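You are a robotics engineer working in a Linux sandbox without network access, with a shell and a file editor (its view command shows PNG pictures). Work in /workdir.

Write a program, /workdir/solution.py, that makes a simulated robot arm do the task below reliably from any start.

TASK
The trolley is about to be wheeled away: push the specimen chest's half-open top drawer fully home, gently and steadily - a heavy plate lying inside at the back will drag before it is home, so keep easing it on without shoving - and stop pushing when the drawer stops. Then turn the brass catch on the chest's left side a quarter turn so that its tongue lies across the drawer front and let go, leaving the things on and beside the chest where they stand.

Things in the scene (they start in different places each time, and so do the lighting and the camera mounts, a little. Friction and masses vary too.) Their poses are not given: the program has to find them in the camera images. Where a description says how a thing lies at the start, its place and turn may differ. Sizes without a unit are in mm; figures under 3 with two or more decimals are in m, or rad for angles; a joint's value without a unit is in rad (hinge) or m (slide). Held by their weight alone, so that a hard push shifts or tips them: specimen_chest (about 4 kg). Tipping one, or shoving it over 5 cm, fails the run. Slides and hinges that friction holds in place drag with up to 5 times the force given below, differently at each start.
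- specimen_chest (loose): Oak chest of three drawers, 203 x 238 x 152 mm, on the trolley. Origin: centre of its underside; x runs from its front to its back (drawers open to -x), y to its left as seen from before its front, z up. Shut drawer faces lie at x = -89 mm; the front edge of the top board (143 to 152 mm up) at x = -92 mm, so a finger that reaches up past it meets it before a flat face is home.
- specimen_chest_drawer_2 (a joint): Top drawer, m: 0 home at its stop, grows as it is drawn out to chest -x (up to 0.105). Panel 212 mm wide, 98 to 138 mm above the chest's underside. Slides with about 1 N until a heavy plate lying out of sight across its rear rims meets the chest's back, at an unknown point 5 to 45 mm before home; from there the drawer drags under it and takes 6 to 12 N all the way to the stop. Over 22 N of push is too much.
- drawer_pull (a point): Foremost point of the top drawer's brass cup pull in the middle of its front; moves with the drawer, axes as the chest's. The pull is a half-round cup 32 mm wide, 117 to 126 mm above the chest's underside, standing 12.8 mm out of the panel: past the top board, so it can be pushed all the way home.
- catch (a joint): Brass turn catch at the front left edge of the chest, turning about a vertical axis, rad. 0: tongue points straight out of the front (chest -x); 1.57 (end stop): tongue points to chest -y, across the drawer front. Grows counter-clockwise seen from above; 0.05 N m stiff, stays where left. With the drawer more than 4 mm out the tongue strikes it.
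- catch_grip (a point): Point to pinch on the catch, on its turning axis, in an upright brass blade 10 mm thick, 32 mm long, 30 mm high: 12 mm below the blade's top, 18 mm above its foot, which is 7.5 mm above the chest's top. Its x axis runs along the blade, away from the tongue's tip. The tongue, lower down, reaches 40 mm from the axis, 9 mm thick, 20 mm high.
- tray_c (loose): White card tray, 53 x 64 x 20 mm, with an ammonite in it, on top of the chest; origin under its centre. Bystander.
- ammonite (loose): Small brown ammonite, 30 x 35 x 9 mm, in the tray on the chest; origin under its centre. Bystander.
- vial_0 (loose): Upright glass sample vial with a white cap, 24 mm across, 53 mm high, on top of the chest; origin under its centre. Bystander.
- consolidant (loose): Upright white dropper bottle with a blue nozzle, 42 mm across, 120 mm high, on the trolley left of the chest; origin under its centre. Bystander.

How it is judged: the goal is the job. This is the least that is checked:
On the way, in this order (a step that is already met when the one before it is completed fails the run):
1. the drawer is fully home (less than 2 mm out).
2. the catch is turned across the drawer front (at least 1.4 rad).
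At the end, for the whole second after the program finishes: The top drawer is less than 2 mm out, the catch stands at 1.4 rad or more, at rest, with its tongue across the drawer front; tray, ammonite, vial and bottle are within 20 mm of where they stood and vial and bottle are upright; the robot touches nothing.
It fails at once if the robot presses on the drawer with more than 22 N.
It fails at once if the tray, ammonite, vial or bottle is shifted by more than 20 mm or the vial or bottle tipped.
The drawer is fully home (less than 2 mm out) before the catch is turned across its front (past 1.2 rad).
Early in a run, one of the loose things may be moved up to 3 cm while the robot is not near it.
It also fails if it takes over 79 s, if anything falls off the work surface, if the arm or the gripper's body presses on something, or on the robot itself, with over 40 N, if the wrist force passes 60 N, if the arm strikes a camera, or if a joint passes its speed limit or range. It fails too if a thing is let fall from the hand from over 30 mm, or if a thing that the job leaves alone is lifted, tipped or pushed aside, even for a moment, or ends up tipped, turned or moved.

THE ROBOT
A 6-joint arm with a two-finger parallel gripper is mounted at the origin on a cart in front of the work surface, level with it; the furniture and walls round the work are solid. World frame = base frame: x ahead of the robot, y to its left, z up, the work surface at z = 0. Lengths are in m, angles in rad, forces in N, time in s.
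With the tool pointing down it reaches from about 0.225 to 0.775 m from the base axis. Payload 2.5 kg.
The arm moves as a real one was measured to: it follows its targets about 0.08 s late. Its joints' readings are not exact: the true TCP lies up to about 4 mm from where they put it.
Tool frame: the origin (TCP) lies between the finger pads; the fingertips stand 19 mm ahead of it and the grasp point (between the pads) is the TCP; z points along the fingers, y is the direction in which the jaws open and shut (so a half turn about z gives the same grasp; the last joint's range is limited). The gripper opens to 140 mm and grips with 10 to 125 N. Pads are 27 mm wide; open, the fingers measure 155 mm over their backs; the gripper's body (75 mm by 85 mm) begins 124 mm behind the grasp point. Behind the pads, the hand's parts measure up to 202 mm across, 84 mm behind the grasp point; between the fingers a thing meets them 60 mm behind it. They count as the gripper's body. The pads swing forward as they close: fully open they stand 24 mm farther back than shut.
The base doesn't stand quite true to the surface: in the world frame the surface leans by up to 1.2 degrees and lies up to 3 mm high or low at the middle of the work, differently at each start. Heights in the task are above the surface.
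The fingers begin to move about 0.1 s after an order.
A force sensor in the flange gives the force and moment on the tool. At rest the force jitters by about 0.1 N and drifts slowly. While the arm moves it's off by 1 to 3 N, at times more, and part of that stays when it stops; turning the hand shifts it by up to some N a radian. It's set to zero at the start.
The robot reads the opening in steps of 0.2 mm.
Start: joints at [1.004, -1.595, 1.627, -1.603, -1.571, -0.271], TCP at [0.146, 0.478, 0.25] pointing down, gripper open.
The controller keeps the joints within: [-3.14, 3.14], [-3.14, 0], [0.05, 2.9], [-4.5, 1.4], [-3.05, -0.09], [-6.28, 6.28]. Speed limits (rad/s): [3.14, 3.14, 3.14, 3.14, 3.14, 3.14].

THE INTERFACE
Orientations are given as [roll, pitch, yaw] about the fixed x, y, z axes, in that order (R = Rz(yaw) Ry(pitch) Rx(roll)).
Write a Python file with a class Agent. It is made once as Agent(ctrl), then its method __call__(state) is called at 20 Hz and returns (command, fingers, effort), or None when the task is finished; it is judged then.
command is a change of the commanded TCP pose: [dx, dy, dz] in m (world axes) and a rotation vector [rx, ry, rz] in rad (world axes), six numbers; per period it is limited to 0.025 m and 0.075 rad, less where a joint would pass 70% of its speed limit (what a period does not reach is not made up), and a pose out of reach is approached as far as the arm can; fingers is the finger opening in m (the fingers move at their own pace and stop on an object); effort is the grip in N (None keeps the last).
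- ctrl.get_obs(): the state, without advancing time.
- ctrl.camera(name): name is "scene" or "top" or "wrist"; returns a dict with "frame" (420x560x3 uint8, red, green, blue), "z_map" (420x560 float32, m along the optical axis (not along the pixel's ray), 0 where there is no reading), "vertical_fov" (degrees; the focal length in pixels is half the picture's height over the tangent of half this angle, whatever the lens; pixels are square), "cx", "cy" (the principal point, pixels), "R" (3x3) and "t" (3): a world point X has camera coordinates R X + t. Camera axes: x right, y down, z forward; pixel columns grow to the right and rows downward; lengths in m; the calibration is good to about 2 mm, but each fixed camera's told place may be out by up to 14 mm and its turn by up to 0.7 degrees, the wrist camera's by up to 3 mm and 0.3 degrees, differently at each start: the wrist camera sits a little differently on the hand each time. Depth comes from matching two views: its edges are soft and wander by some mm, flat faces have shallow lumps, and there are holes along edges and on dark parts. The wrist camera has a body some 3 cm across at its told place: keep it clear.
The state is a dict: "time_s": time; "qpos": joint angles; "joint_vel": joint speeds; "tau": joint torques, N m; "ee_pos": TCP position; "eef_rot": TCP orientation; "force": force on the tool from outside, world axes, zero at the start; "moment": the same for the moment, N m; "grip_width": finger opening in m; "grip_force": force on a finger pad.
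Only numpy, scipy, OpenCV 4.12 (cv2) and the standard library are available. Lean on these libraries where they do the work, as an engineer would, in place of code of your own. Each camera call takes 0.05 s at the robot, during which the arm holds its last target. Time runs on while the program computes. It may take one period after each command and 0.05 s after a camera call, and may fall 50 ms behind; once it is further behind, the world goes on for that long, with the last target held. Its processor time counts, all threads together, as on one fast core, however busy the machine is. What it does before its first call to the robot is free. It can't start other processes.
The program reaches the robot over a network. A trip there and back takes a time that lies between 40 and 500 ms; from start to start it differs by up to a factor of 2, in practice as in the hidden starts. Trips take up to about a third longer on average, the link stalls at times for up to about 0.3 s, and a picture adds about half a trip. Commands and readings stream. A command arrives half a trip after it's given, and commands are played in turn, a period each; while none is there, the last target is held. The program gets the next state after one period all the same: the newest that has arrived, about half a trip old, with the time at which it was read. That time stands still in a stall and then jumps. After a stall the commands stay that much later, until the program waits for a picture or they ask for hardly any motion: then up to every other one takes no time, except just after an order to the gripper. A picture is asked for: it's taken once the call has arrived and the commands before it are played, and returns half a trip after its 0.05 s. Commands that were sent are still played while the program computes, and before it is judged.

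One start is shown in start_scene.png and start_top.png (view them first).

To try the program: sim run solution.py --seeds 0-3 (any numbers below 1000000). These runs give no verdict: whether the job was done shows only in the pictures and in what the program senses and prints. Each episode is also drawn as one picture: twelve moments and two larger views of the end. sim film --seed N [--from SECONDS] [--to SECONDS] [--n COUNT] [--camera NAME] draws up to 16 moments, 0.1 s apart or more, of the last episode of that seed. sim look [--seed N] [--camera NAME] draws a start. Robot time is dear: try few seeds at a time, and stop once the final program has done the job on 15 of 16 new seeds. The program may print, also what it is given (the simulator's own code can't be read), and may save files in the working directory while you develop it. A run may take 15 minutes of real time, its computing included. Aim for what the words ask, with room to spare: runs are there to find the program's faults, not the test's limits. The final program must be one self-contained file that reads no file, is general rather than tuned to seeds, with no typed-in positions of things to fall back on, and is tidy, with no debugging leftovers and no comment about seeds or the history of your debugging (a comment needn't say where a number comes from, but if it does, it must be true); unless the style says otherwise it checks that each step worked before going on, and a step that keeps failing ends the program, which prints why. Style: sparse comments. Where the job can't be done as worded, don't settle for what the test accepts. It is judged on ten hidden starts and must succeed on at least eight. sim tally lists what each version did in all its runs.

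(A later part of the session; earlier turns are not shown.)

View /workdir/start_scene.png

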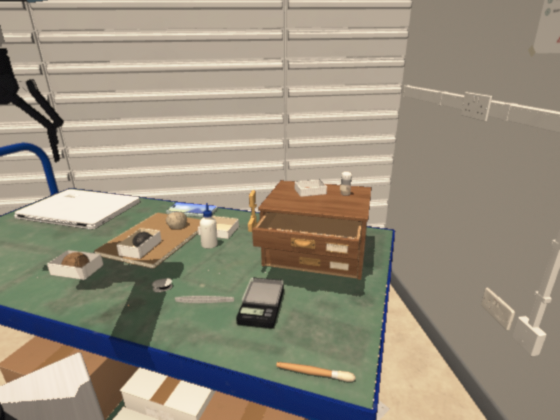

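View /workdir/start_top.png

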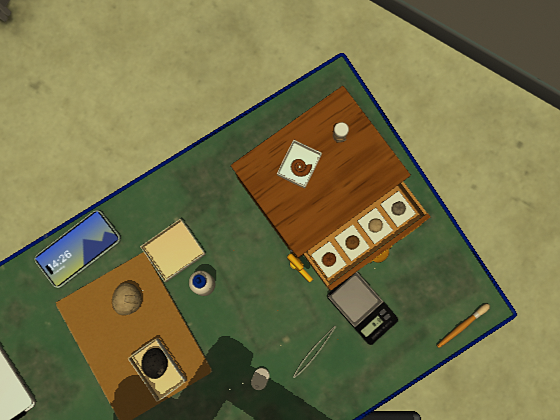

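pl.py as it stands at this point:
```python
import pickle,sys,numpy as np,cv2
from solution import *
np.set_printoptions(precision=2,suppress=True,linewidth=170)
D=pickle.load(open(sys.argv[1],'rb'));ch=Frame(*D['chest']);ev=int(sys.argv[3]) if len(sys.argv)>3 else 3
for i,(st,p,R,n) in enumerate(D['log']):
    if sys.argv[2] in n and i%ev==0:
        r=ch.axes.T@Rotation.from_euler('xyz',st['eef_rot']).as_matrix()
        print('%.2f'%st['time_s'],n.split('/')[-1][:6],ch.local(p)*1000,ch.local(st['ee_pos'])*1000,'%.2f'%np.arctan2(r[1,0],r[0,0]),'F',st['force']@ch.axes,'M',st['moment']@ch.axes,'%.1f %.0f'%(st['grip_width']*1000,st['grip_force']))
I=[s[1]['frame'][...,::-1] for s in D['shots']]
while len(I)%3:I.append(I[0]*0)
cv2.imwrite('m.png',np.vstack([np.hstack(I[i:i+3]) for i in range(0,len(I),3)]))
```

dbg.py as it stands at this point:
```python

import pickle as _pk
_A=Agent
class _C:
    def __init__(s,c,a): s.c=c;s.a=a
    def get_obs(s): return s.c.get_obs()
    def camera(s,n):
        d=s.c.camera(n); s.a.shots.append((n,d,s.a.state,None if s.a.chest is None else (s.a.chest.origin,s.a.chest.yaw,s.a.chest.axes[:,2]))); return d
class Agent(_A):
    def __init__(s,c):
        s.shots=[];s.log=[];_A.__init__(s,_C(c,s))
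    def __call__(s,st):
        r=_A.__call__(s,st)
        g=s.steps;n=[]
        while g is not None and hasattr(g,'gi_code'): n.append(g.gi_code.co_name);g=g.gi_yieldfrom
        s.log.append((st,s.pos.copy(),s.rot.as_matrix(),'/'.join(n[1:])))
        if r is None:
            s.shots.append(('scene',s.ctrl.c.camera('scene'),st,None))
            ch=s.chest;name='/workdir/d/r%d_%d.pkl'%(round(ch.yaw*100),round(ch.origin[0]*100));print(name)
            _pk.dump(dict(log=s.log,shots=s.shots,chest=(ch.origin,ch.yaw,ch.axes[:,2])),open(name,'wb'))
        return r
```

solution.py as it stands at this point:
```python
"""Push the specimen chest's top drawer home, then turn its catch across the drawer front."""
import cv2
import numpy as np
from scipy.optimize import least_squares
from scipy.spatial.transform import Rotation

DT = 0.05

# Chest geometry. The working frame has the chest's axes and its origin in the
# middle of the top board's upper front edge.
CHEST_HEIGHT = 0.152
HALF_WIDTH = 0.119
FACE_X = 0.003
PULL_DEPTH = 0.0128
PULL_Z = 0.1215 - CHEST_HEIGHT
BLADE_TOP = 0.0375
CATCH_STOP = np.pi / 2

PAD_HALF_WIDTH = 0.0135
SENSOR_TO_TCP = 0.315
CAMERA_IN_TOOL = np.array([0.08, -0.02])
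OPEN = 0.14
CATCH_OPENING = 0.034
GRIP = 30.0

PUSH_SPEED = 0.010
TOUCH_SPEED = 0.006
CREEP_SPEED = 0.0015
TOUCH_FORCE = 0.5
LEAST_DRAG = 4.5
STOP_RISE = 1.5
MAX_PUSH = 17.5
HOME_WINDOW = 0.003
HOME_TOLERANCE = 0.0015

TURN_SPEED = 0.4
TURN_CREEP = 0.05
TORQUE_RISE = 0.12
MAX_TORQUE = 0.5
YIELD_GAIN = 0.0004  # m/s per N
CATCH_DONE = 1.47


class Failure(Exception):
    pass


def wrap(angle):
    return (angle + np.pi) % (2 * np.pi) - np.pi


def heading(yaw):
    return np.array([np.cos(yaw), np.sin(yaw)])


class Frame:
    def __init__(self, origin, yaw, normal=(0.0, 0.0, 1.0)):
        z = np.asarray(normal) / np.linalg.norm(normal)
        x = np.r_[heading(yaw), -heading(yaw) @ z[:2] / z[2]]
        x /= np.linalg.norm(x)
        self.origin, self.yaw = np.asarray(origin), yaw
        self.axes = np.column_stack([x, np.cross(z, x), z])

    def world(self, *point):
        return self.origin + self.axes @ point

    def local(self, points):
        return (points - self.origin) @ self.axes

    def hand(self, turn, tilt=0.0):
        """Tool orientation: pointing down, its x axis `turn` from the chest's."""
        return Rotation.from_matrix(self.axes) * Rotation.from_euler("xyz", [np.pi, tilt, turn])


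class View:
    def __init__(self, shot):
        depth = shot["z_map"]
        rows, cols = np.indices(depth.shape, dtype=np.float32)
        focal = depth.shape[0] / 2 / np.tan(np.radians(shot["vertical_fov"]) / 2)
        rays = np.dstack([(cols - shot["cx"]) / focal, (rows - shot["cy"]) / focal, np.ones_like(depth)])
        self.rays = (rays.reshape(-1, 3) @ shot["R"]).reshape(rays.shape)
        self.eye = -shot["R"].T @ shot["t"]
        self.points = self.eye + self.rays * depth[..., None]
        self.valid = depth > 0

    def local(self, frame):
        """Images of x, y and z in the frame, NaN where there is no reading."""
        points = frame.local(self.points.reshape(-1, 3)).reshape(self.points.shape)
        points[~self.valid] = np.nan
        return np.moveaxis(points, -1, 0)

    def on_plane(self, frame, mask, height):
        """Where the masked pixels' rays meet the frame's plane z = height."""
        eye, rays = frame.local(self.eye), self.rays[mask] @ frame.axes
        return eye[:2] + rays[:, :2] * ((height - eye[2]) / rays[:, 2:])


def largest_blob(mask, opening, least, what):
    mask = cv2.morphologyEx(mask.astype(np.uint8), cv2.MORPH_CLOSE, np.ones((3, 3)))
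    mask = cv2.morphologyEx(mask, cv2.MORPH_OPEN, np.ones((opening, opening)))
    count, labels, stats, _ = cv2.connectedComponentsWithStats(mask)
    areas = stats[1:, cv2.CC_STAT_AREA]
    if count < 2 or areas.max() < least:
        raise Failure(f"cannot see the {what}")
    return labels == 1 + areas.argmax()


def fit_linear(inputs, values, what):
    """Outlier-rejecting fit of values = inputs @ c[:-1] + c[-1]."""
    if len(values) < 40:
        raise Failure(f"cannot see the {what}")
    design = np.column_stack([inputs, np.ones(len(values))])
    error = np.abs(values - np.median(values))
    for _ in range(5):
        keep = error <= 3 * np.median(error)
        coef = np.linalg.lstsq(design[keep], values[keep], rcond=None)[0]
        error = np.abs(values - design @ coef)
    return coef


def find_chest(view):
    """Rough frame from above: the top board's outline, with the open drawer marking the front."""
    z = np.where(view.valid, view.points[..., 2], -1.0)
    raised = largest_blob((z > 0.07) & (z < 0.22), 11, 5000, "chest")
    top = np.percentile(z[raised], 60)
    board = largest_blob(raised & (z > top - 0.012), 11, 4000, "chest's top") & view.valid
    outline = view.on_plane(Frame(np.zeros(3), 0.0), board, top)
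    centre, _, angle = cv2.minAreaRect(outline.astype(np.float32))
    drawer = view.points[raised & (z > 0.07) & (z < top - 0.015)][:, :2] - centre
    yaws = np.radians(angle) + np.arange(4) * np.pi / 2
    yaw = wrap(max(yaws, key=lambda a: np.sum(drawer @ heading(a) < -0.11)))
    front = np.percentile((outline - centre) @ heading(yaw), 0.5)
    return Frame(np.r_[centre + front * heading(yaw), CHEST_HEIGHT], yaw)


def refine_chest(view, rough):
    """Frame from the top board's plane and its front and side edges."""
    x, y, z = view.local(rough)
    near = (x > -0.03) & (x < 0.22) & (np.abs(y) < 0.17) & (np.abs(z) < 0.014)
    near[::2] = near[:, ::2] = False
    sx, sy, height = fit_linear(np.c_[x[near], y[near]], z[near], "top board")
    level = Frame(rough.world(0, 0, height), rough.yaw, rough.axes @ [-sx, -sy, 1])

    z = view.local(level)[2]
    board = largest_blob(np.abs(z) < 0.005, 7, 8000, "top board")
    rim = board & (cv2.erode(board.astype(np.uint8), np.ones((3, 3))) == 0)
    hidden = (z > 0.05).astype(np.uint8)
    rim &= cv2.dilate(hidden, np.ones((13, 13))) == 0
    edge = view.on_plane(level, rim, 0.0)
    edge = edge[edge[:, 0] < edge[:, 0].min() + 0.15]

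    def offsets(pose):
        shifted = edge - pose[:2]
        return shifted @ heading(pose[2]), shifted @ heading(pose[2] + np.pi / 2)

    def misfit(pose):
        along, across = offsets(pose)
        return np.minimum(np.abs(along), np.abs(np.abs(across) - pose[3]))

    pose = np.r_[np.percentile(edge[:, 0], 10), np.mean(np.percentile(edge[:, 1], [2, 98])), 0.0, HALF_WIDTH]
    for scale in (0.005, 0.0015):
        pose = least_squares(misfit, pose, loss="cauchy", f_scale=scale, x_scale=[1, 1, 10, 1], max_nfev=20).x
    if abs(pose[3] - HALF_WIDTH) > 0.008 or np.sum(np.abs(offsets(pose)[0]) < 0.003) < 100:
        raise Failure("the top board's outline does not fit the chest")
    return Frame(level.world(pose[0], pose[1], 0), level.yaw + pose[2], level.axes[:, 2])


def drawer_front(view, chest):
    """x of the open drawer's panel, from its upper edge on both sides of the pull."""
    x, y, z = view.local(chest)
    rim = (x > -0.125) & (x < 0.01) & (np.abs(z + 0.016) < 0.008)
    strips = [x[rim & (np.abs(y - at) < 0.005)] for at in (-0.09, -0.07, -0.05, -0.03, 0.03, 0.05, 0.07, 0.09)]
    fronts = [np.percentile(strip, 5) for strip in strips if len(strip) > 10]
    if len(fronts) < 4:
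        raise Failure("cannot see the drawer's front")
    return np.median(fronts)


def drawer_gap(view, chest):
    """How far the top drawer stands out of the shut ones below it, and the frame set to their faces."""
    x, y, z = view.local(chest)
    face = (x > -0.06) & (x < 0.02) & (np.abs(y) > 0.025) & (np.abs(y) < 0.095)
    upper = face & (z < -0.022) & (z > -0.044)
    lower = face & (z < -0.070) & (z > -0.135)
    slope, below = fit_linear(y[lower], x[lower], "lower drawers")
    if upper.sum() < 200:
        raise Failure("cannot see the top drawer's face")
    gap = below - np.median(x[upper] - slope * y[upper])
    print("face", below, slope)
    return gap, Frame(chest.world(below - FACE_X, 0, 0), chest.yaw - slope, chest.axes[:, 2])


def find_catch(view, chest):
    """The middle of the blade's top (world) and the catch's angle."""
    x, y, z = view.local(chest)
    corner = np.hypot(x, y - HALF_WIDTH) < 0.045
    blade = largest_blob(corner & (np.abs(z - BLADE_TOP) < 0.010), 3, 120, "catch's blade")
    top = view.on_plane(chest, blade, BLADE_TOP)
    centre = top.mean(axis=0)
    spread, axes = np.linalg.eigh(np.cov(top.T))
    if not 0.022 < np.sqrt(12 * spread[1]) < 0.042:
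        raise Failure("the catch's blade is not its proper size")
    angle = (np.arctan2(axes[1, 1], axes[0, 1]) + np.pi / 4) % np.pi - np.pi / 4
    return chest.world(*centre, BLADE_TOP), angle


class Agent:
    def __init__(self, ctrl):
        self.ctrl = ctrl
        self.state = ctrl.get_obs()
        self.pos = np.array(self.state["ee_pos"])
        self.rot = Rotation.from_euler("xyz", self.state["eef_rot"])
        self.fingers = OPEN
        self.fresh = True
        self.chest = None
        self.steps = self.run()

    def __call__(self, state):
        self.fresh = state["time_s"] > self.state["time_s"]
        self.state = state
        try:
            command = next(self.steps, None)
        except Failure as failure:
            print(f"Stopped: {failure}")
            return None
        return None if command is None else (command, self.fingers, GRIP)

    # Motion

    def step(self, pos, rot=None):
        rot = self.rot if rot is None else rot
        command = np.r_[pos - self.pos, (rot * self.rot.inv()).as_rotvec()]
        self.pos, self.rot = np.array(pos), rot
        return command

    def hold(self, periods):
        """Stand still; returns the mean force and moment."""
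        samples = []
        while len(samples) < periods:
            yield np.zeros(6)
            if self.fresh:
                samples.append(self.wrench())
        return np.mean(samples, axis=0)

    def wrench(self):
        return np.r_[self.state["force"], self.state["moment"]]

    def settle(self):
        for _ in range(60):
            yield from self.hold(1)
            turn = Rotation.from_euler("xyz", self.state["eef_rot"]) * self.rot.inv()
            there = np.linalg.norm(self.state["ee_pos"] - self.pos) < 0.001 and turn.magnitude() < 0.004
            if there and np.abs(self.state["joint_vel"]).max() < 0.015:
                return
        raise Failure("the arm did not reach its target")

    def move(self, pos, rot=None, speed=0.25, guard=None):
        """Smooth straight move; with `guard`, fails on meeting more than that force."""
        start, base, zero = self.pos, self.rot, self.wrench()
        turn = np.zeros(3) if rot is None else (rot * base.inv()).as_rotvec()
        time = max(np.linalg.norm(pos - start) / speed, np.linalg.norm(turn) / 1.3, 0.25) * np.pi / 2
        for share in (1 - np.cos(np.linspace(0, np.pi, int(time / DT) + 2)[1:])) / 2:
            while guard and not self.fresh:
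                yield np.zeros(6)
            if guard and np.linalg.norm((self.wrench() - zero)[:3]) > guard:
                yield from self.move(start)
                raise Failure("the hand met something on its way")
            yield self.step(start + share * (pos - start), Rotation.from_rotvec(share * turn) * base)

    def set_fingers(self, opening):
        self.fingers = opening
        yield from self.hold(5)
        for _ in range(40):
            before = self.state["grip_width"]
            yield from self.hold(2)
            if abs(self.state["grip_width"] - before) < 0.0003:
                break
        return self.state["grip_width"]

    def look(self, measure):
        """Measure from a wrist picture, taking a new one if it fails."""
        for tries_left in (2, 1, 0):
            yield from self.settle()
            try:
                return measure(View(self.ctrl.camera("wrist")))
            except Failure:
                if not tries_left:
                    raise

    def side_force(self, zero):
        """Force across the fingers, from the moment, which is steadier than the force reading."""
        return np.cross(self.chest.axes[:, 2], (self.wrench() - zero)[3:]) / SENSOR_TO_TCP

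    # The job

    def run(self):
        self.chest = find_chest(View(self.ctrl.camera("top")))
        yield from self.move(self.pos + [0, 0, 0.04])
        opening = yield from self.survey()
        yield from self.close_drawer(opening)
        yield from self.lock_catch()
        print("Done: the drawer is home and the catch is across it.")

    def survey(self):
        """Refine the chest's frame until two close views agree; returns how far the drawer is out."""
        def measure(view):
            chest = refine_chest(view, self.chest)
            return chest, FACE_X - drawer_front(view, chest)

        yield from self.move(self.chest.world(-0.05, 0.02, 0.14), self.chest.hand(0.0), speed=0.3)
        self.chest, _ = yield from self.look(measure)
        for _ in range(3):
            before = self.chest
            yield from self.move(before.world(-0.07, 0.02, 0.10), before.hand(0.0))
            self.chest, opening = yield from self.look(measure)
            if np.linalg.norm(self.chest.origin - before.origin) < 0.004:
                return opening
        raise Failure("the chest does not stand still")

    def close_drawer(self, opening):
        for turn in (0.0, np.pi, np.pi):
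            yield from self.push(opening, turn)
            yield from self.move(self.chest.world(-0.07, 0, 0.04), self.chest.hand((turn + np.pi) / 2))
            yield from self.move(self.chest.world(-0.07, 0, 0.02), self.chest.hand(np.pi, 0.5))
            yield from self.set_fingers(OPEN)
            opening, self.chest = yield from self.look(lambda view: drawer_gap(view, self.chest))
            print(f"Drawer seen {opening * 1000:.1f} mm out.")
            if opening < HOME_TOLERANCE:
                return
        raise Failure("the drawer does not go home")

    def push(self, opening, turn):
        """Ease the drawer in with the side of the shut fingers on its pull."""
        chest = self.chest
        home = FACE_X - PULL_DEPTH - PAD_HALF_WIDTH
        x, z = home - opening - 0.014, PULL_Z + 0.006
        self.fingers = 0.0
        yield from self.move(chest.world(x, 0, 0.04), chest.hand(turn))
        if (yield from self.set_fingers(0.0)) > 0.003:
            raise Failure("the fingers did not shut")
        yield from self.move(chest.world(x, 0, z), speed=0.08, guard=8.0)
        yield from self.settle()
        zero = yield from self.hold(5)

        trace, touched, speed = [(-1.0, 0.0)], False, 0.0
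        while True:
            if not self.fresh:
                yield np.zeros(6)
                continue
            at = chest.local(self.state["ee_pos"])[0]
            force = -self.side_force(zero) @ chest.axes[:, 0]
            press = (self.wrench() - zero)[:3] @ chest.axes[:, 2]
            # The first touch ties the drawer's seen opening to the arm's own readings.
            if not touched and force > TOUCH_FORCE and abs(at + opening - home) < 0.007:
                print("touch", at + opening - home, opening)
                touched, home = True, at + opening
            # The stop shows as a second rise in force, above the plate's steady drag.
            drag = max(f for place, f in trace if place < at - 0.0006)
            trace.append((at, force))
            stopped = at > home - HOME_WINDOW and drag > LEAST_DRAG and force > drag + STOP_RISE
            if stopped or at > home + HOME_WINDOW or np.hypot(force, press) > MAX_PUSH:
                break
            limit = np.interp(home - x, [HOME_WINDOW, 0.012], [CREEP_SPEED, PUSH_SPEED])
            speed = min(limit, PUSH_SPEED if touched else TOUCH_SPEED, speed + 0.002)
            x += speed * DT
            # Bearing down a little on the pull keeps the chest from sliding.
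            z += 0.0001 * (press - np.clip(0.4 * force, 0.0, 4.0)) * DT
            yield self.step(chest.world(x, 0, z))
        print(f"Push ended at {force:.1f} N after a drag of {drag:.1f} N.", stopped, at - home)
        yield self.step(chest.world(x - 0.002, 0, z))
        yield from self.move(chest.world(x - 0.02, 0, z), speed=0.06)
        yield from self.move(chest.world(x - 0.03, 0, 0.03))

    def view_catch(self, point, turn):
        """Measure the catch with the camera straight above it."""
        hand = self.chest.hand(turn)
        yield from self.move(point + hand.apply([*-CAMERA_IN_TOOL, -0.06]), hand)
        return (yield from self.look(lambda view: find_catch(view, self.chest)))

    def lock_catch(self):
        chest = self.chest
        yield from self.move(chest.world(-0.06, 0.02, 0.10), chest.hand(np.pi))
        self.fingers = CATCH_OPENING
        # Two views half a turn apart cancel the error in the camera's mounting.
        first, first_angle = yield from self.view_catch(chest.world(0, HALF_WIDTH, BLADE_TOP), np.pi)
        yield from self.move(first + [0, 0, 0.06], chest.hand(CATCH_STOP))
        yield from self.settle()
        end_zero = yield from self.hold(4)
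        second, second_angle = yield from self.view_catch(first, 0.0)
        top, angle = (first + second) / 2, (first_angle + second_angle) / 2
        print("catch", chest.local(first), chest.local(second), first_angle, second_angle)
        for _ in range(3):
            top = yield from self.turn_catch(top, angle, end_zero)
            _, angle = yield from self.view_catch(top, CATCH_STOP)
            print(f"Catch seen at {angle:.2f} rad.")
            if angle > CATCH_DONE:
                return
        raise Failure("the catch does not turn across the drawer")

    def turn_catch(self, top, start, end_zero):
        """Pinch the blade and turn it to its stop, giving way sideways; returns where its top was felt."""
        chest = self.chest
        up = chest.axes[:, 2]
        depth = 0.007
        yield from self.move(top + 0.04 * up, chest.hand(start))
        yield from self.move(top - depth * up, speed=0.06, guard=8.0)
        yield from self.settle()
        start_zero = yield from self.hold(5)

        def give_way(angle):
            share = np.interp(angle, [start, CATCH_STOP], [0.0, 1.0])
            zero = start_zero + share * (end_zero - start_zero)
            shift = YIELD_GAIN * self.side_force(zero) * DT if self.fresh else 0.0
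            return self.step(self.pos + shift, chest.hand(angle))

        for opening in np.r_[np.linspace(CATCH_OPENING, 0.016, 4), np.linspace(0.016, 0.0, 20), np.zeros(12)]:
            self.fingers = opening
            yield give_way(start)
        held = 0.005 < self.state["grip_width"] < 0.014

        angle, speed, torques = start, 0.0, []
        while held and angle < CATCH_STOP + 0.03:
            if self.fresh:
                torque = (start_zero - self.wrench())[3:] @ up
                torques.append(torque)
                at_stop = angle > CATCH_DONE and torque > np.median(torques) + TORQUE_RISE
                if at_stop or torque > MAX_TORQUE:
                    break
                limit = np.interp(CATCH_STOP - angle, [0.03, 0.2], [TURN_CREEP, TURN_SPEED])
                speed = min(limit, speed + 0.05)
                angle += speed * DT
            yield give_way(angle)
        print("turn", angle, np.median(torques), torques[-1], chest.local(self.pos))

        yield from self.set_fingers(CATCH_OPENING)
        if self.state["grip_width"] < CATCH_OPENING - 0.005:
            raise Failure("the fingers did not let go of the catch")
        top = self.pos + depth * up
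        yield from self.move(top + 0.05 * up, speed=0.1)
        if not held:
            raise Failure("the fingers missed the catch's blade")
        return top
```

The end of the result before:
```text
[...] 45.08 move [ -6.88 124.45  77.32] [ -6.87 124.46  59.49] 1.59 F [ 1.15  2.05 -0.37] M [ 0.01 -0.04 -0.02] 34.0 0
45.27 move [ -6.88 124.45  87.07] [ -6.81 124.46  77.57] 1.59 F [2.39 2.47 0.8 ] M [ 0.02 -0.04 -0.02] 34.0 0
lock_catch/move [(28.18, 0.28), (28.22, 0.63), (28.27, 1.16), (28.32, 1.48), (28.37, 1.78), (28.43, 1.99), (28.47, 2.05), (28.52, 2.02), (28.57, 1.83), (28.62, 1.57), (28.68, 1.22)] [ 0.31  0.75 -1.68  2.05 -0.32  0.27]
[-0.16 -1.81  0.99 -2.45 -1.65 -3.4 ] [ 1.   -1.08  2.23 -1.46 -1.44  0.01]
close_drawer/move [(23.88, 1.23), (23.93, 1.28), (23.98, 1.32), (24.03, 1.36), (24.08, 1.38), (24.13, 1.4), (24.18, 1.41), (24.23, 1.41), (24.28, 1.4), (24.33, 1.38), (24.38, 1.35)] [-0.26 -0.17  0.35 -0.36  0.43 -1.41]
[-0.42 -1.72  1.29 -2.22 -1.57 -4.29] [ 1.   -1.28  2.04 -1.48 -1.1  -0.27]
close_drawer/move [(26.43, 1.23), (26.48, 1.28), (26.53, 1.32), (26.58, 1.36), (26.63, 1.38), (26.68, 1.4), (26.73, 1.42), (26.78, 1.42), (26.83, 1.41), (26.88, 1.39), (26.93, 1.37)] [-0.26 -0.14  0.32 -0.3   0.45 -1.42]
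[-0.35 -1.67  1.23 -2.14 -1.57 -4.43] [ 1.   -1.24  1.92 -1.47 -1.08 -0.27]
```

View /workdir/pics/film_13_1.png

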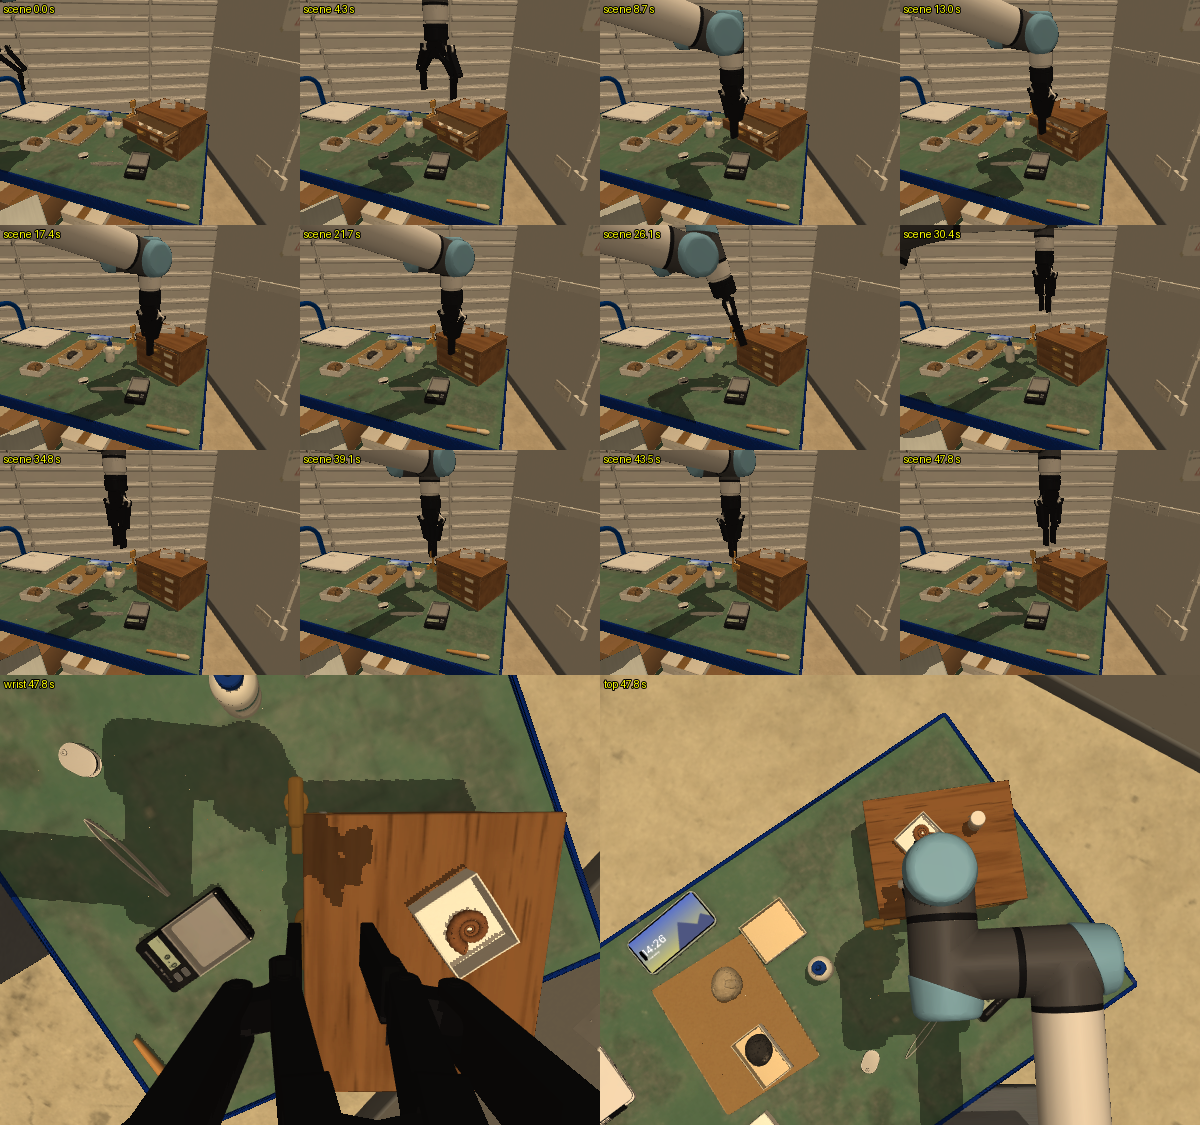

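```bash
cd /workdir; python3 - <<'E'
import re
s=open('solution.py').read()
s=re.sub(r'\n *print\("(touch|face|catch|turn)",.*','',s)
s=s.replace('N.", stopped, at - home)','N.")')
s=s.replace("""            drag = max(f for place, f in trace if place < at - 0.0006)
""","""            drag = max((f for place, f in trace if 0.0006 < at - place < 0.003), default=0.0)
""").replace("trace, touched, speed = [(-1.0, 0.0)], False, 0.0","trace, touched, speed = [], False, 0.0")
s=s.replace("if stopped or at > home + HOME_WINDOW or np.hypot(force, press) > MAX_PUSH:","if stopped or x > home + HOME_WINDOW + 0.0015 or np.hypot(force, press) > MAX_PUSH:")
s=s.replace("chest.world(-0.06, 0.02, 0.10), chest.hand(np.pi))","chest.world(-0.06, 0.02, 0.10), chest.hand(np.pi), speed=0.1)")
s=s.replace("""            yield from self.move(self.chest.world(-0.07, 0, 0.02), self.chest.hand(np.pi, 0.5))""","""            yield from self.move(self.chest.world(-0.07, 0, 0.02), self.chest.hand(np.pi, 0.5))""")
s=s.replace("""        time = max(np.linalg.norm(pos - start) / speed, np.linalg.norm(turn) / 1.3, 0.25) * np.pi / 2
""","""        swing = np.linalg.norm(turn / TURN_RATES)
        time = max(np.linalg.norm(pos - start) / speed, swing, 0.25) * np.pi / 2
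""").replace("OPEN = 0.14\n","TURN_RATES = np.array([0.7, 0.7, 1.3])\nOPEN = 0.14\n").replace("chest.hand(np.pi), speed=0.1)","chest.hand(np.pi))")
a=s.index("    def settle");b=s.index("    def move")
s=s[:a]+'''    def settle(self):
        """Wait until the arm rests at its target, making up any motion the controller cut short."""
        for _ in range(3):
            for _ in range(25):
                yield from self.hold(1)
                pos, rot = np.array(self.state["ee_pos"]), Rotation.from_euler("xyz", self.state["eef_rot"])
                there = np.linalg.norm(pos - self.pos) < 0.001 and (rot * self.rot.inv()).magnitude() < 0.004
                if there and np.abs(self.state["joint_vel"]).max() < 0.015:
                    return
            goal = self.pos, self.rot
            self.pos, self.rot = pos, rot
            yield from self.move(*goal, speed=0.05, guard=8.0)
        raise Failure("the arm did not reach its target")

'''+s[b:]
open('solution.py','w').write(s)
d=open('dbg.py').read()
d=d.replace("        r=_A.__call__(s,st)\n","        r=_A.__call__(s,st)\n        if len(s.shots)==3: s.shots.append(('scene',s.ctrl.c.camera('scene'),st,None))\n")
open('dbg.py','w').write(d)
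f=s.replace("            if stopped or x >","            if (turn==0 and at>home-0.004) or stopped or x >").replace("if at_stop or torque","if (start<0.6 and angle>1.2) or at_stop or torque")
open('trial.py','w').write(f+d)
E
sim run trial.py --seeds 4-5
cat > sh.py <<'E'
import pickle,sys,numpy as np,cv2
from solution import *
for f in sys.argv[1:]:
    D=pickle.load(open(f,'rb'));ch=Frame(*D['chest']);S=[s[1] for s in D['shots'] if s[0]=='scene']
    x,y,z=View(S[0]).local(ch);m=(x>.05)&(x<.19)&(abs(y)<.125)&(z>-.14)&(z<.06)
    x,y,z=View(S[1]).local(ch);m&=(x>.05)&(x<.19)&(abs(y)<.125)&(z>-.14)&(z<.06)
    g=[cv2.cvtColor(s['frame'],cv2.COLOR_RGB2GRAY) for s in S]
    p=cv2.goodFeaturesToTrack(g[0],30,.02,4,mask=m.astype('u1'));q,ok,_=cv2.calcOpticalFlowPyrLK(g[0],g[1],p,None,winSize=(11,11),maxLevel=1)
    print(f,'shift px (2 mm each)',np.median((q-p)[ok[:,0]==1,0],0).round(2))
E
python3 sh.py $(ls -t d/r* | head -2)
```

```text
seed 4: ran (51.88 s)
  peaks (forces smoothed over 0.04 s; joint_speed as a share of its limit): {'wrist_N': 11.47, 'joint_speed': 0.41}
  printed:
    Push ended at 8.5 N after a drag of 8.6 N.
    Drawer seen 4.1 mm out.
    Push ended at 10.0 N after a drag of 7.8 N.
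    Drawer seen 0.6 mm out.
    Stopped: the fingers missed the catch's blade
    /workdir/d/r23_59.pkl
seed 5: ran (65.12 s)
  peaks (forces smoothed over 0.04 s; joint_speed as a share of its limit): {'wrist_N': 14.63, 'joint_speed': 0.43}
  printed:
    Push ended at 13.1 N after a drag of 13.3 N.
    Drawer seen 4.8 mm out.
    Push ended at 13.4 N after a drag of 11.7 N.
    Drawer seen 0.2 mm out.
    Catch seen at 1.19 rad.
    Catch seen at 1.61 rad.
    Done: the drawer is home and the catch is across it.
    /workdir/d/r9_60.pkl
seed 4 drawn, picture: /workdir/pics/film_15_4.png
seed 5 drawn, picture: /workdir/pics/film_15_5.png
2 run
d/r9_60.pkl shift px (2 mm each) [ 0.08 -0.01]
d/r23_59.pkl shift px (2 mm each) [ 0.01 -0.01]
```

```bash
cd /workdir; python3 pl.py d/r23_59.pkl turn_catch 1 | sed -n 35,110p
```

View /workdir/m.png

```text
46.77 move [ -7.74 127.08  30.69] [ -7.77 127.08  34.32] 0.24 F [0.95 4.02 0.22] M [ 0.13 -0.05 -0.02] 34.0 0
46.82 move [ -7.74 127.08  30.5 ] [ -7.74 127.08  32.92] 0.24 F [1.3  3.96 0.24] M [ 0.11 -0.06 -0.01] 34.0 0
46.87 hold [ -7.74 127.08  30.5 ] [ -7.77 127.07  31.78] 0.24 F [1.42 3.82 0.22] M [ 0.12 -0.05 -0.02] 34.0 0
46.92 hold [ -7.74 127.08  30.5 ] [ -7.78 127.08  31.02] 0.24 F [ 0.79  4.18 -0.  ] M [ 0.11 -0.05 -0.03] 34.0 0
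46.97 hold [ -7.74 127.08  30.5 ] [ -7.78 127.08  30.61] 0.24 F [0.84 3.31 0.28] M [ 0.12 -0.05 -0.02] 34.0 0
47.02 hold [ -7.74 127.08  30.5 ] [ -7.77 127.07  30.49] 0.24 F [0.83 3.18 0.5 ] M [ 0.11 -0.04 -0.03] 34.0 0
47.07 hold [ -7.74 127.08  30.5 ] [ -7.75 127.08  30.47] 0.24 F [0.88 3.26 0.42] M [ 0.1  -0.04 -0.02] 34.0 0
47.12 hold [ -7.74 127.08  30.5 ] [ -7.74 127.08  30.49] 0.24 F [0.6  3.17 0.36] M [ 0.1  -0.04 -0.02] 34.0 0
47.17 hold [ -7.74 127.08  30.5 ] [ -7.74 127.08  30.49] 0.24 F [0.67 3.12 0.45] M [ 0.11 -0.03 -0.01] 34.0 0
47.22 hold [ -7.74 127.08  30.5 ] [ -7.74 127.08  30.49] 0.24 F [0.81 3.23 0.03] M [ 0.11 -0.05 -0.02] 34.0 0
47.27 turn_c [ -7.74 127.08  30.5 ] [ -7.74 127.08  30.49] 0.24 F [0.83 3.02 0.12] M [ 0.1  -0.04 -0.02] 34.0 0
47.32 turn_c [ -7.74 127.08  30.5 ] [ -7.74 127.08  30.49] 0.24 F [0.72 3.07 0.58] M [ 0.09 -0.04 -0.01] 34.0 0
47.37 turn_c [ -7.74 127.08  30.5 ] [ -7.74 127.07  30.49] 0.24 F [0.34 3.19 0.43] M [ 0.1  -0.04 -0.02] 34.0 0
47.42 turn_c [ -7.74 127.08  30.5 ] [ -7.74 127.08  30.49] 0.24 F [0.51 3.2  0.15] M [ 0.1  -0.04 -0.01] 34.0 0
47.47 turn_c [ -7.74 127.08  30.5 ] [ -7.74 127.08  30.49] 0.24 F [0.32 2.93 0.61] M [ 0.09 -0.04 -0.02] 34.0 0
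47.52 turn_c [ -7.74 127.08  30.5 ] [ -7.74 127.08  30.49] 0.24 F [0.65 3.2  0.26] M [ 0.1  -0.03 -0.01] 28.8 0
47.57 turn_c [ -7.74 127.08  30.5 ] [ -7.73 127.07  30.5 ] 0.24 F [0.53 3.07 0.44] M [ 0.1  -0.05 -0.02] 22.8 0
47.62 turn_c [ -7.75 127.13  30.5 ] [ -7.75 127.19  30.49] 0.24 F [-0.18  5.81  1.61] M [ 0.95  0.22 -0.01] 16.8 6
47.67 turn_c [ -7.77 127.16  30.5 ] [ -7.78 127.3   30.54] 0.24 F [-0.04  4.57  1.14] M [ 0.58  0.18 -0.02] 16.3 9
47.72 turn_c [ -7.78 127.19  30.5 ] [ -7.78 127.3   30.56] 0.24 F [-0.04  4.44  1.4 ] M [ 0.58  0.21 -0.01] 15.6 14
47.77 turn_c [ -7.8  127.22  30.5 ] [ -7.78 127.33  30.59] 0.24 F [-0.28  4.17  1.73] M [ 0.54  0.25 -0.02] 15.2 20
47.81 turn_c [ -7.82 127.24  30.5 ] [ -7.79 127.37  30.62] 0.24 F [-0.14  4.41  1.89] M [0.53 0.27 0.  ] 14.5 25
47.87 turn_c [ -7.84 127.27  30.5 ] [ -7.79 127.4   30.66] 0.24 F [-0.13  4.35  2.39] M [ 0.52  0.27 -0.02] 14.0 29
47.92 turn_c [ -7.86 127.3   30.5 ] [ -7.81 127.41  30.64] 0.24 F [0.07 4.28 2.56] M [ 0.5   0.23 -0.01] 14.0 29
47.97 turn_c [ -7.87 127.32  30.5 ] [ -7.82 127.42  30.65] 0.24 F [0.05 4.1  2.29] M [ 0.47  0.18 -0.01] 14.0 29
48.02 turn_c [ -7.88 127.34  30.5 ] [ -7.82 127.43  30.66] 0.24 F [0.26 4.18 2.  ] M [ 0.43  0.16 -0.01] 14.0 29
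48.07 turn_c [ -7.89 127.36  30.5 ] [ -7.83 127.43  30.66] 0.24 F [0.12 3.84 1.95] M [0.41 0.11 0.  ] 14.0 29
48.12 turn_c [ -7.9  127.38  30.5 ] [ -7.84 127.44  30.66] 0.24 F [0.51 3.71 2.3 ] M [ 0.38  0.09 -0.02] 14.0 29
48.17 turn_c [ -7.91 127.39  30.5 ] [ -7.84 127.45  30.65] 0.24 F [0.48 3.6  1.68] M [ 0.34  0.06 -0.01] 14.0 29
48.22 turn_c [ -7.91 127.41  30.5 ] [ -7.84 127.46  30.65] 0.24 F [0.82 3.51 1.69] M [ 0.32  0.04 -0.01] 14.0 29
48.27 turn_c [ -7.92 127.42  30.5 ] [ -7.84 127.47  30.66] 0.24 F [0.63 3.63 1.8 ] M [ 0.29  0.03 -0.01] 14.0 29
48.32 turn_c [ -7.92 127.43  30.5 ] [ -7.84 127.47  30.66] 0.24 F [0.49 3.4  1.65] M [ 0.28  0.02 -0.02] 14.0 29
48.37 turn_c [ -7.93 127.44  30.5 ] [ -7.85 127.47  30.66] 0.24 F [0.65 3.56 1.9 ] M [ 0.26  0.01 -0.03] 14.0 29
48.42 turn_c [ -7.93 127.45  30.5 ] [ -7.85 127.48  30.65] 0.24 F [0.96 2.96 2.01] M [ 0.24  0.   -0.02] 14.0 29
48.47 turn_c [ -7.93 127.46  30.5 ] [ -7.85 127.48  30.67] 0.24 F [0.85 3.35 1.85] M [ 0.23 -0.   -0.02] 14.0 29
48.52 turn_c [ -7.93 127.46  30.5 ] [ -7.85 127.49  30.66] 0.24 F [1.04 3.6  1.88] M [ 0.21 -0.02 -0.01] 14.0 29
48.57 turn_c [ -7.93 127.47  30.5 ] [ -7.86 127.49  30.65] 0.24 F [0.71 3.33 1.69] M [ 0.19 -0.02 -0.01] 14.0 29
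48.62 turn_c [ -7.93 127.47  30.5 ] [ -7.85 127.5   30.66] 0.24 F [0.6  3.37 2.05] M [ 0.19 -0.03 -0.01] 14.0 29
48.67 turn_c [ -7.94 127.48  30.5 ] [ -7.85 127.49  30.66] 0.24 F [0.86 3.39 1.71] M [ 0.18 -0.02 -0.01] 14.0 29
48.72 turn_c [ -7.94 127.48  30.5 ] [ -7.85 127.5   30.66] 0.24 F [0.74 3.38 1.82] M [ 0.17 -0.03 -0.01] 14.0 29
48.77 turn_c [ -7.94 127.49  30.5 ] [ -7.86 127.49  30.65] 0.24 F [0.87 3.41 1.63] M [ 0.16 -0.02 -0.02] 14.0 29
48.82 turn_c [ -7.94 127.49  30.5 ] [ -7.86 127.5   30.66] 0.24 F [0.72 3.48 1.7 ] M [ 0.15 -0.03 -0.01] 14.0 29
48.87 turn_c [ -7.94 127.49  30.5 ] [ -7.86 127.5   30.66] 0.24 F [1.   3.11 1.71] M [ 0.15 -0.03 -0.01] 14.0 29
48.92 turn_c [ -7.94 127.5   30.5 ] [ -7.85 127.5   30.66] 0.24 F [0.95 3.27 1.57] M [ 0.13 -0.03 -0.01] 14.0 29
48.97 turn_c [ -7.94 127.5   30.5 ] [ -7.85 127.5   30.66] 0.24 F [0.77 3.15 1.73] M [ 0.14 -0.04 -0.01] 14.0 29
49.02 turn_c [ -7.94 127.5   30.5 ] [ -7.85 127.5   30.66] 0.24 F [0.74 3.2  1.41] M [ 0.13 -0.04 -0.01] 14.0 29
49.07 hold [ -7.94 127.5   30.5 ] [ -7.86 127.5   30.66] 0.24 F [0.88 3.07 1.8 ] M [ 0.12 -0.03 -0.02] 14.0 29
49.12 hold [ -7.94 127.5   30.5 ] [ -7.86 127.51  30.66] 0.24 F [0.8  3.23 1.7 ] M [ 0.12 -0.04 -0.01] 14.0 29
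49.17 hold [ -7.94 127.5   30.5 ] [ -7.86 127.51  30.66] 0.24 F [0.9  3.42 1.74] M [ 0.13 -0.03 -0.02] 14.0 29
49.22 hold [ -7.94 127.5   30.5 ] [ -7.86 127.51  30.66] 0.24 F [0.95 2.94 1.8 ] M [ 0.13 -0.04 -0.02] 14.0 29
49.27 hold [ -7.94 127.5   30.5 ] [ -7.94 127.5   30.5 ] 0.24 F [ 0.52  3.52 -0.  ] M [ 0.11 -0.04 -0.02] 21.9 0
49.31 hold [ -7.94 127.5   30.5 ] [ -7.95 127.5   30.49] 0.24 F [0.76 3.27 0.28] M [ 0.11 -0.04 -0.02] 31.7 0
49.37 hold [ -7.94 127.5   30.5 ] [ -7.94 127.5   30.49] 0.24 F [0.84 3.32 0.27] M [ 0.11 -0.05 -0.02] 34.0 0
49.42 hold [ -7.94 127.5   30.5 ] [ -7.94 127.5   30.5 ] 0.24 F [0.8  3.38 0.55] M [ 0.12 -0.05 -0.02] 34.0 0
49.47 hold [ -7.94 127.5   30.5 ] [ -7.94 127.5   30.5 ] 0.24 F [0.74 3.24 0.69] M [ 0.11 -0.04 -0.02] 34.0 0
49.52 move [ -7.94 127.5   30.93] [ -7.94 127.5   30.5 ] 0.24 F [1.05 3.31 0.38] M [ 0.12 -0.04 -0.03] 34.0 0
49.57 move [ -7.94 127.5   32.22] [ -7.94 127.5   30.49] 0.24 F [0.84 2.87 0.3 ] M [ 0.11 -0.05 -0.02] 34.0 0
49.62 move [ -7.94 127.5   34.32] [ -7.95 127.5   30.51] 0.24 F [1.01 3.21 0.08] M [ 0.11 -0.05 -0.02] 34.0 0
49.67 move [ -7.94 127.5   37.17] [ -8.   127.5   30.75] 0.24 F [ 1.13  3.44 -0.29] M [ 0.11 -0.06 -0.02] 34.0 0
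49.72 move [ -7.94 127.5   40.68] [ -8.03 127.5   31.58] 0.24 F [ 0.76  3.26 -0.19] M [ 0.1  -0.05 -0.03] 34.0 0
49.76 move [ -7.94 127.5   44.75] [ -8.03 127.5   32.87] 0.24 F [ 0.83  3.43 -0.02] M [ 0.1  -0.05 -0.01] 34.0 0
49.82 move [ -7.94 127.5   49.25] [ -8.04 127.5   35.59] 0.24 F [ 0.17  3.44 -0.34] M [ 0.11 -0.03 -0.01] 34.0 0
49.87 move [ -7.94 127.5   54.05] [ -8.02 127.5   38.71] 0.24 F [ 0.27  3.4  -0.52] M [ 0.11 -0.03 -0.02] 34.0 0
49.92 move [ -7.94 127.5   59.  ] [ -8.01 127.5   42.46] 0.24 F [ 0.1   3.44 -0.53] M [ 0.11 -0.05 -0.02] 34.0 0
49.97 move [ -7.94 127.5   63.95] [ -7.99 127.5   46.7 ] 0.24 F [0.32 3.07 0.71] M [ 0.11 -0.05 -0.02] 34.0 0
50.02 move [ -7.94 127.5   68.75] [ -7.97 127.5   51.33] 0.24 F [0.47 3.23 0.19] M [ 0.12 -0.04 -0.02] 34.0 0
50.07 move [ -7.94 127.5   73.25] [ -7.95 127.51  56.18] 0.24 F [ 0.16  2.51 -0.09] M [ 0.11 -0.05 -0.01] 34.0 0
50.12 move [ -7.94 127.5   77.32] [ -7.93 127.5   61.12] 0.24 F [ 0.37  2.76 -0.57] M [ 0.1  -0.05 -0.01] 34.0 0
50.17 move [ -7.94 127.5   80.83] [ -7.9 127.5  66. ] 0.24 F [ 0.47  2.64 -0.62] M [ 0.12 -0.05 -0.02] 34.0 0
50.22 move [ -7.94 127.5   83.68] [ -7.89 127.5   70.66] 0.24 F [0.16 2.63 0.04] M [ 0.11 -0.04 -0.02] 34.0 0
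50.27 move [ -7.94 127.5   85.78] [ -7.88 127.5   74.96] 0.24 F [ 0.09  3.51 -0.23] M [ 0.12 -0.05 -0.03] 34.0 0
50.32 move [ -7.94 127.5   87.07] [ -7.87 127.51  78.79] 0.24 F [-0.01  3.78 -0.16] M [ 0.13 -0.04 -0.02] 34.0 0
50.37 move [ -7.94 127.5   87.5 ] [ -7.85 127.5   82.01] 0.24 F [ 0.72  3.8  -0.45] M [ 0.13 -0.05 -0.02] 34.0 0
```

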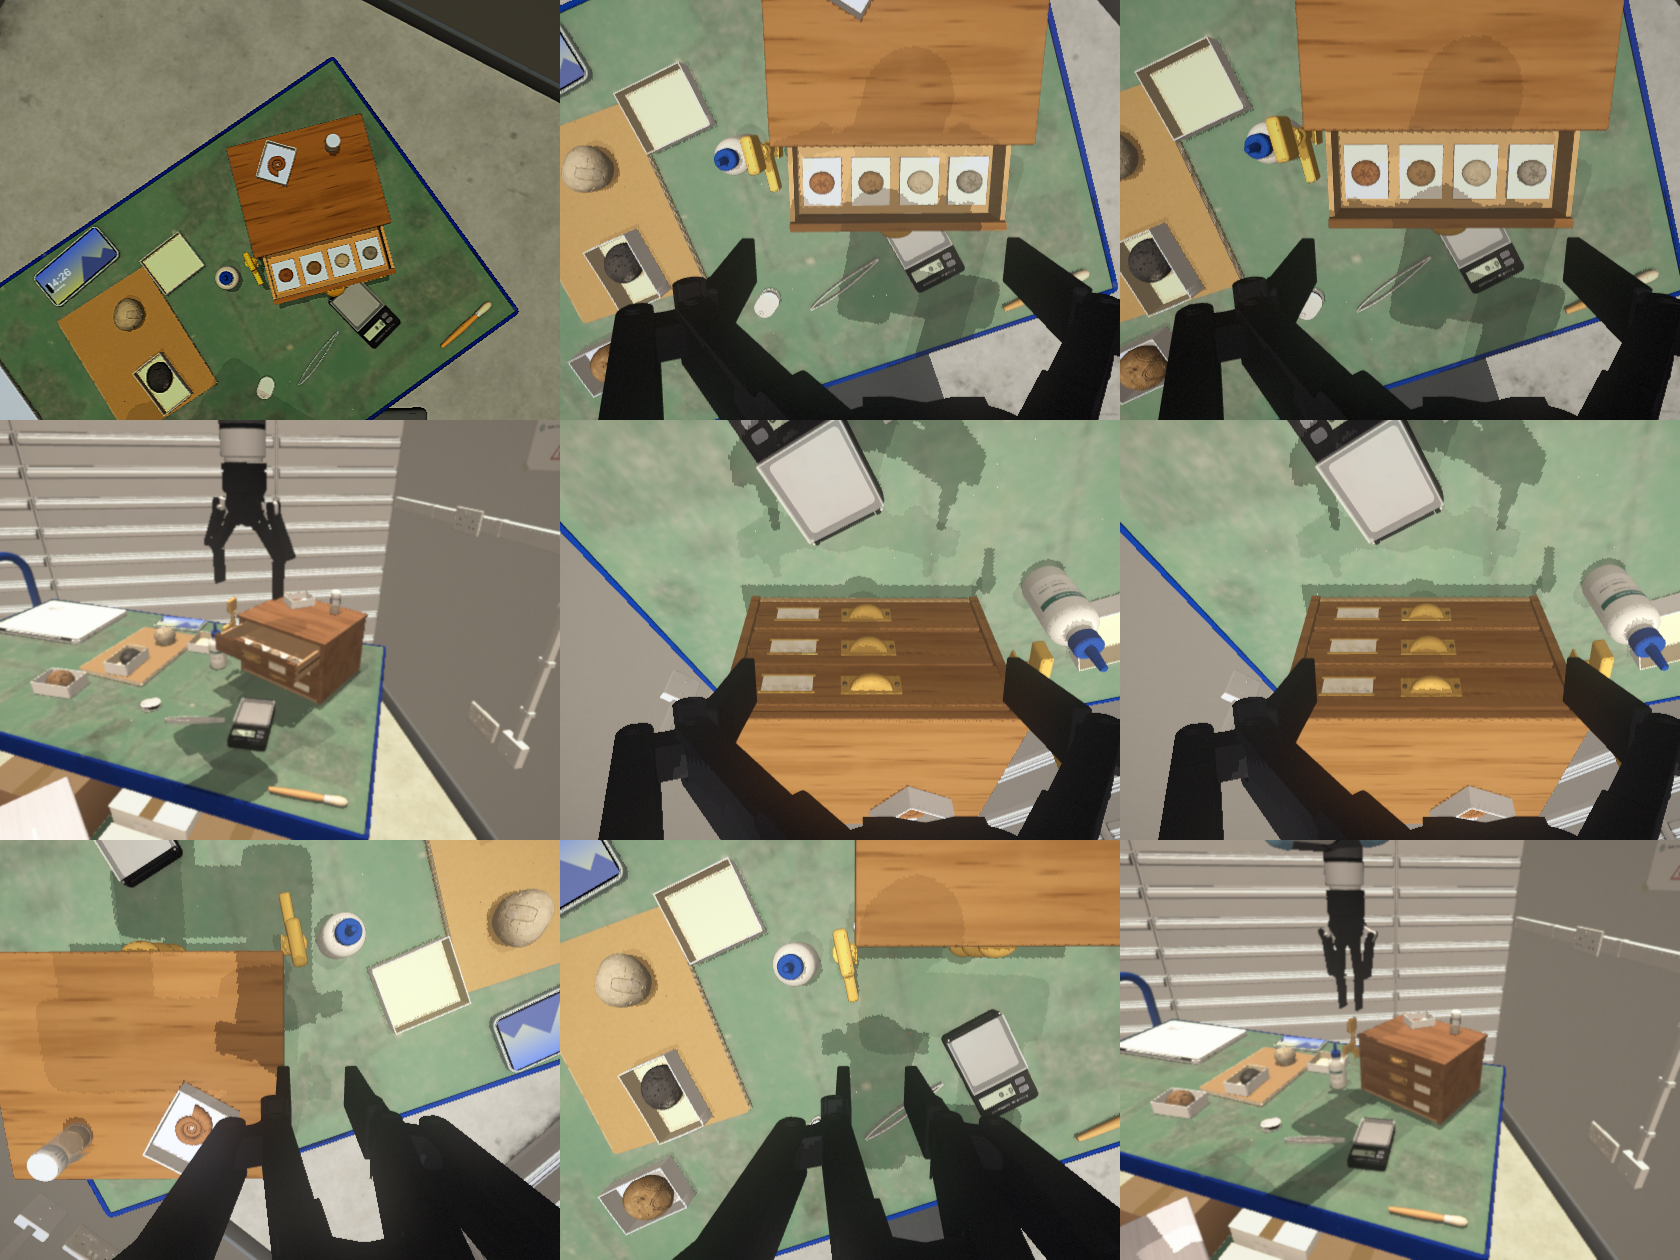

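```bash
cd /workdir; python3 - <<'E'
s=open('solution.py').read()
a=s.index("        for _ in range(3):\n            top = yield from self.turn_catch");b=s.index("        yield from self.settle()\n        start_zero")
s=s[:a]+'''        depth = GRIP_DEPTH
        for _ in range(3):
            width = yield from self.turn_catch(top - depth * chest.axes[:, 2], angle, end_zero)
            top, angle = yield from self.view_catch(top, CATCH_STOP)
            print(f"Pinched {width * 1000:.1f} mm; catch seen at {angle:.2f} rad.")
            if angle > CATCH_DONE:
                return
            # Too wide a pinch is on the collar under the blade, an empty one is above the blade.
            depth += 0.005 * (int(width <= BLADE_PINCH[0]) - int(width >= BLADE_PINCH[1]))
        raise Failure("the catch does not turn across the drawer")

    def turn_catch(self, grip, start, end_zero):
        """Pinch the blade and turn it to its stop, giving way sideways; returns the pinch's width."""
        chest = self.chest
        up = chest.axes[:, 2]
        yield from self.move(grip + 0.04 * up, chest.hand(start))
        yield from self.move(grip, speed=0.06, guard=8.0)
'''+s[b:]
s=s.replace('''        held = 0.005 < self.state["grip_width"] < 0.014
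''','''        width = self.state["grip_width"]
        held = BLADE_PINCH[0] < width < BLADE_PINCH[1]
''')
a=s.index("\n        yield from self.set_fingers(CATCH_OPENING)")
s=s[:a]+'''
        if (yield from self.set_fingers(CATCH_OPENING)) < CATCH_OPENING - 0.005:
            raise Failure("the fingers did not let go of the catch")
        yield from self.move(self.pos + 0.045 * up, speed=0.1)
        return width
'''
s=s.replace("GRIP = 30.0\n","GRIP = 30.0\nGRIP_DEPTH = 0.001  # TCP below the blade's top; keeps the fingertips off the collar\nBLADE_PINCH = (0.005, 0.0125)\n")
open('solution.py','w').write(s)
E
cat solution.py dbg.py > trial.py; sim run trial.py --seeds 4,6,7,8,9,10; python3 sh.py $(ls -t d/r* | head -6)
```

```text
seed 4: ran (47.64 s)
  peaks (forces smoothed over 0.04 s; joint_speed as a share of its limit): {'wrist_N': 11.72, 'joint_speed': 0.41}
  printed:
    Push ended at 10.4 N after a drag of 8.7 N.
    Drawer seen 0.4 mm out.
    Pinched 8.7 mm; catch seen at 1.59 rad.
    Done: the drawer is home and the catch is across it.
    /workdir/d/r23_59.pkl
seed 6: ran (49.78 s)
  peaks (forces smoothed over 0.04 s; joint_speed as a share of its limit): {'wrist_N': 15.0, 'joint_speed': 0.41}
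  printed:
    Push ended at 12.9 N after a drag of 11.2 N.
    Drawer seen 0.5 mm out.
    Pinched 8.5 mm; catch seen at 1.60 rad.
    Done: the drawer is home and the catch is across it.
    /workdir/d/r27_58.pkl
seed 7: ran (48.88 s)
  peaks (forces smoothed over 0.04 s; joint_speed as a share of its limit): {'wrist_N': 13.71, 'joint_speed': 0.42}
  printed:
    Push ended at 12.1 N after a drag of 10.2 N.
    Drawer seen 0.7 mm out.
    Pinched 8.5 mm; catch seen at 1.57 rad.
    Done: the drawer is home and the catch is across it.
    /workdir/d/r79_60.pkl
seed 8: ran (49.75 s)
  peaks (forces smoothed over 0.04 s; joint_speed as a share of its limit): {'wrist_N': 11.88, 'joint_speed': 0.41}
  printed:
    Push ended at 10.1 N after a drag of 8.5 N.
    Drawer seen 0.5 mm out.
    Pinched 8.7 mm; catch seen at 1.57 rad.
    Done: the drawer is home and the catch is across it.
    /workdir/d/r35_57.pkl
seed 9: ran (46.61 s)
  peaks (forces smoothed over 0.04 s; joint_speed as a share of its limit): {'wrist_N': 14.38, 'joint_speed': 0.41}
  printed:
    Push ended at 12.9 N after a drag of 11.1 N.
    Drawer seen 0.0 mm out.
    Pinched 8.5 mm; catch seen at 1.62 rad.
    Done: the drawer is home and the catch is across it.
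    /workdir/d/r29_54.pkl
seed 10: ran (47.68 s)
  peaks (forces smoothed over 0.04 s; joint_speed as a share of its limit): {'wrist_N': 13.38, 'joint_speed': 0.42}
  printed:
    Push ended at 11.7 N after a drag of 9.9 N.
    Drawer seen 0.2 mm out.
    Pinched 8.7 mm; catch seen at 1.58 rad.
    Done: the drawer is home and the catch is across it.
    /workdir/d/r63_60.pkl
seed 4 drawn, picture: /workdir/pics/film_21_4.png
seed 6 drawn, picture: /workdir/pics/film_21_6.png
seed 7 drawn, picture: /workdir/pics/film_21_7.png
seed 8 drawn, picture: /workdir/pics/film_21_8.png
seed 9 drawn, picture: /workdir/pics/film_21_9.png
seed 10 drawn, picture: /workdir/pics/film_21_10.png
6 run
d/r63_60.pkl shift px (2 mm each) [ 0.02 -0.23]
d/r29_54.pkl shift px (2 mm each) [-0. -0.]
d/r35_57.pkl shift px (2 mm each) [-0.09 -0.16]
d/r27_58.pkl shift px (2 mm each) [-0.03 -0.2 ]
d/r23_59.pkl shift px (2 mm each) [-0.   -0.02]
d/r79_60.pkl shift px (2 mm each) [ 0.03 -0.02]
```

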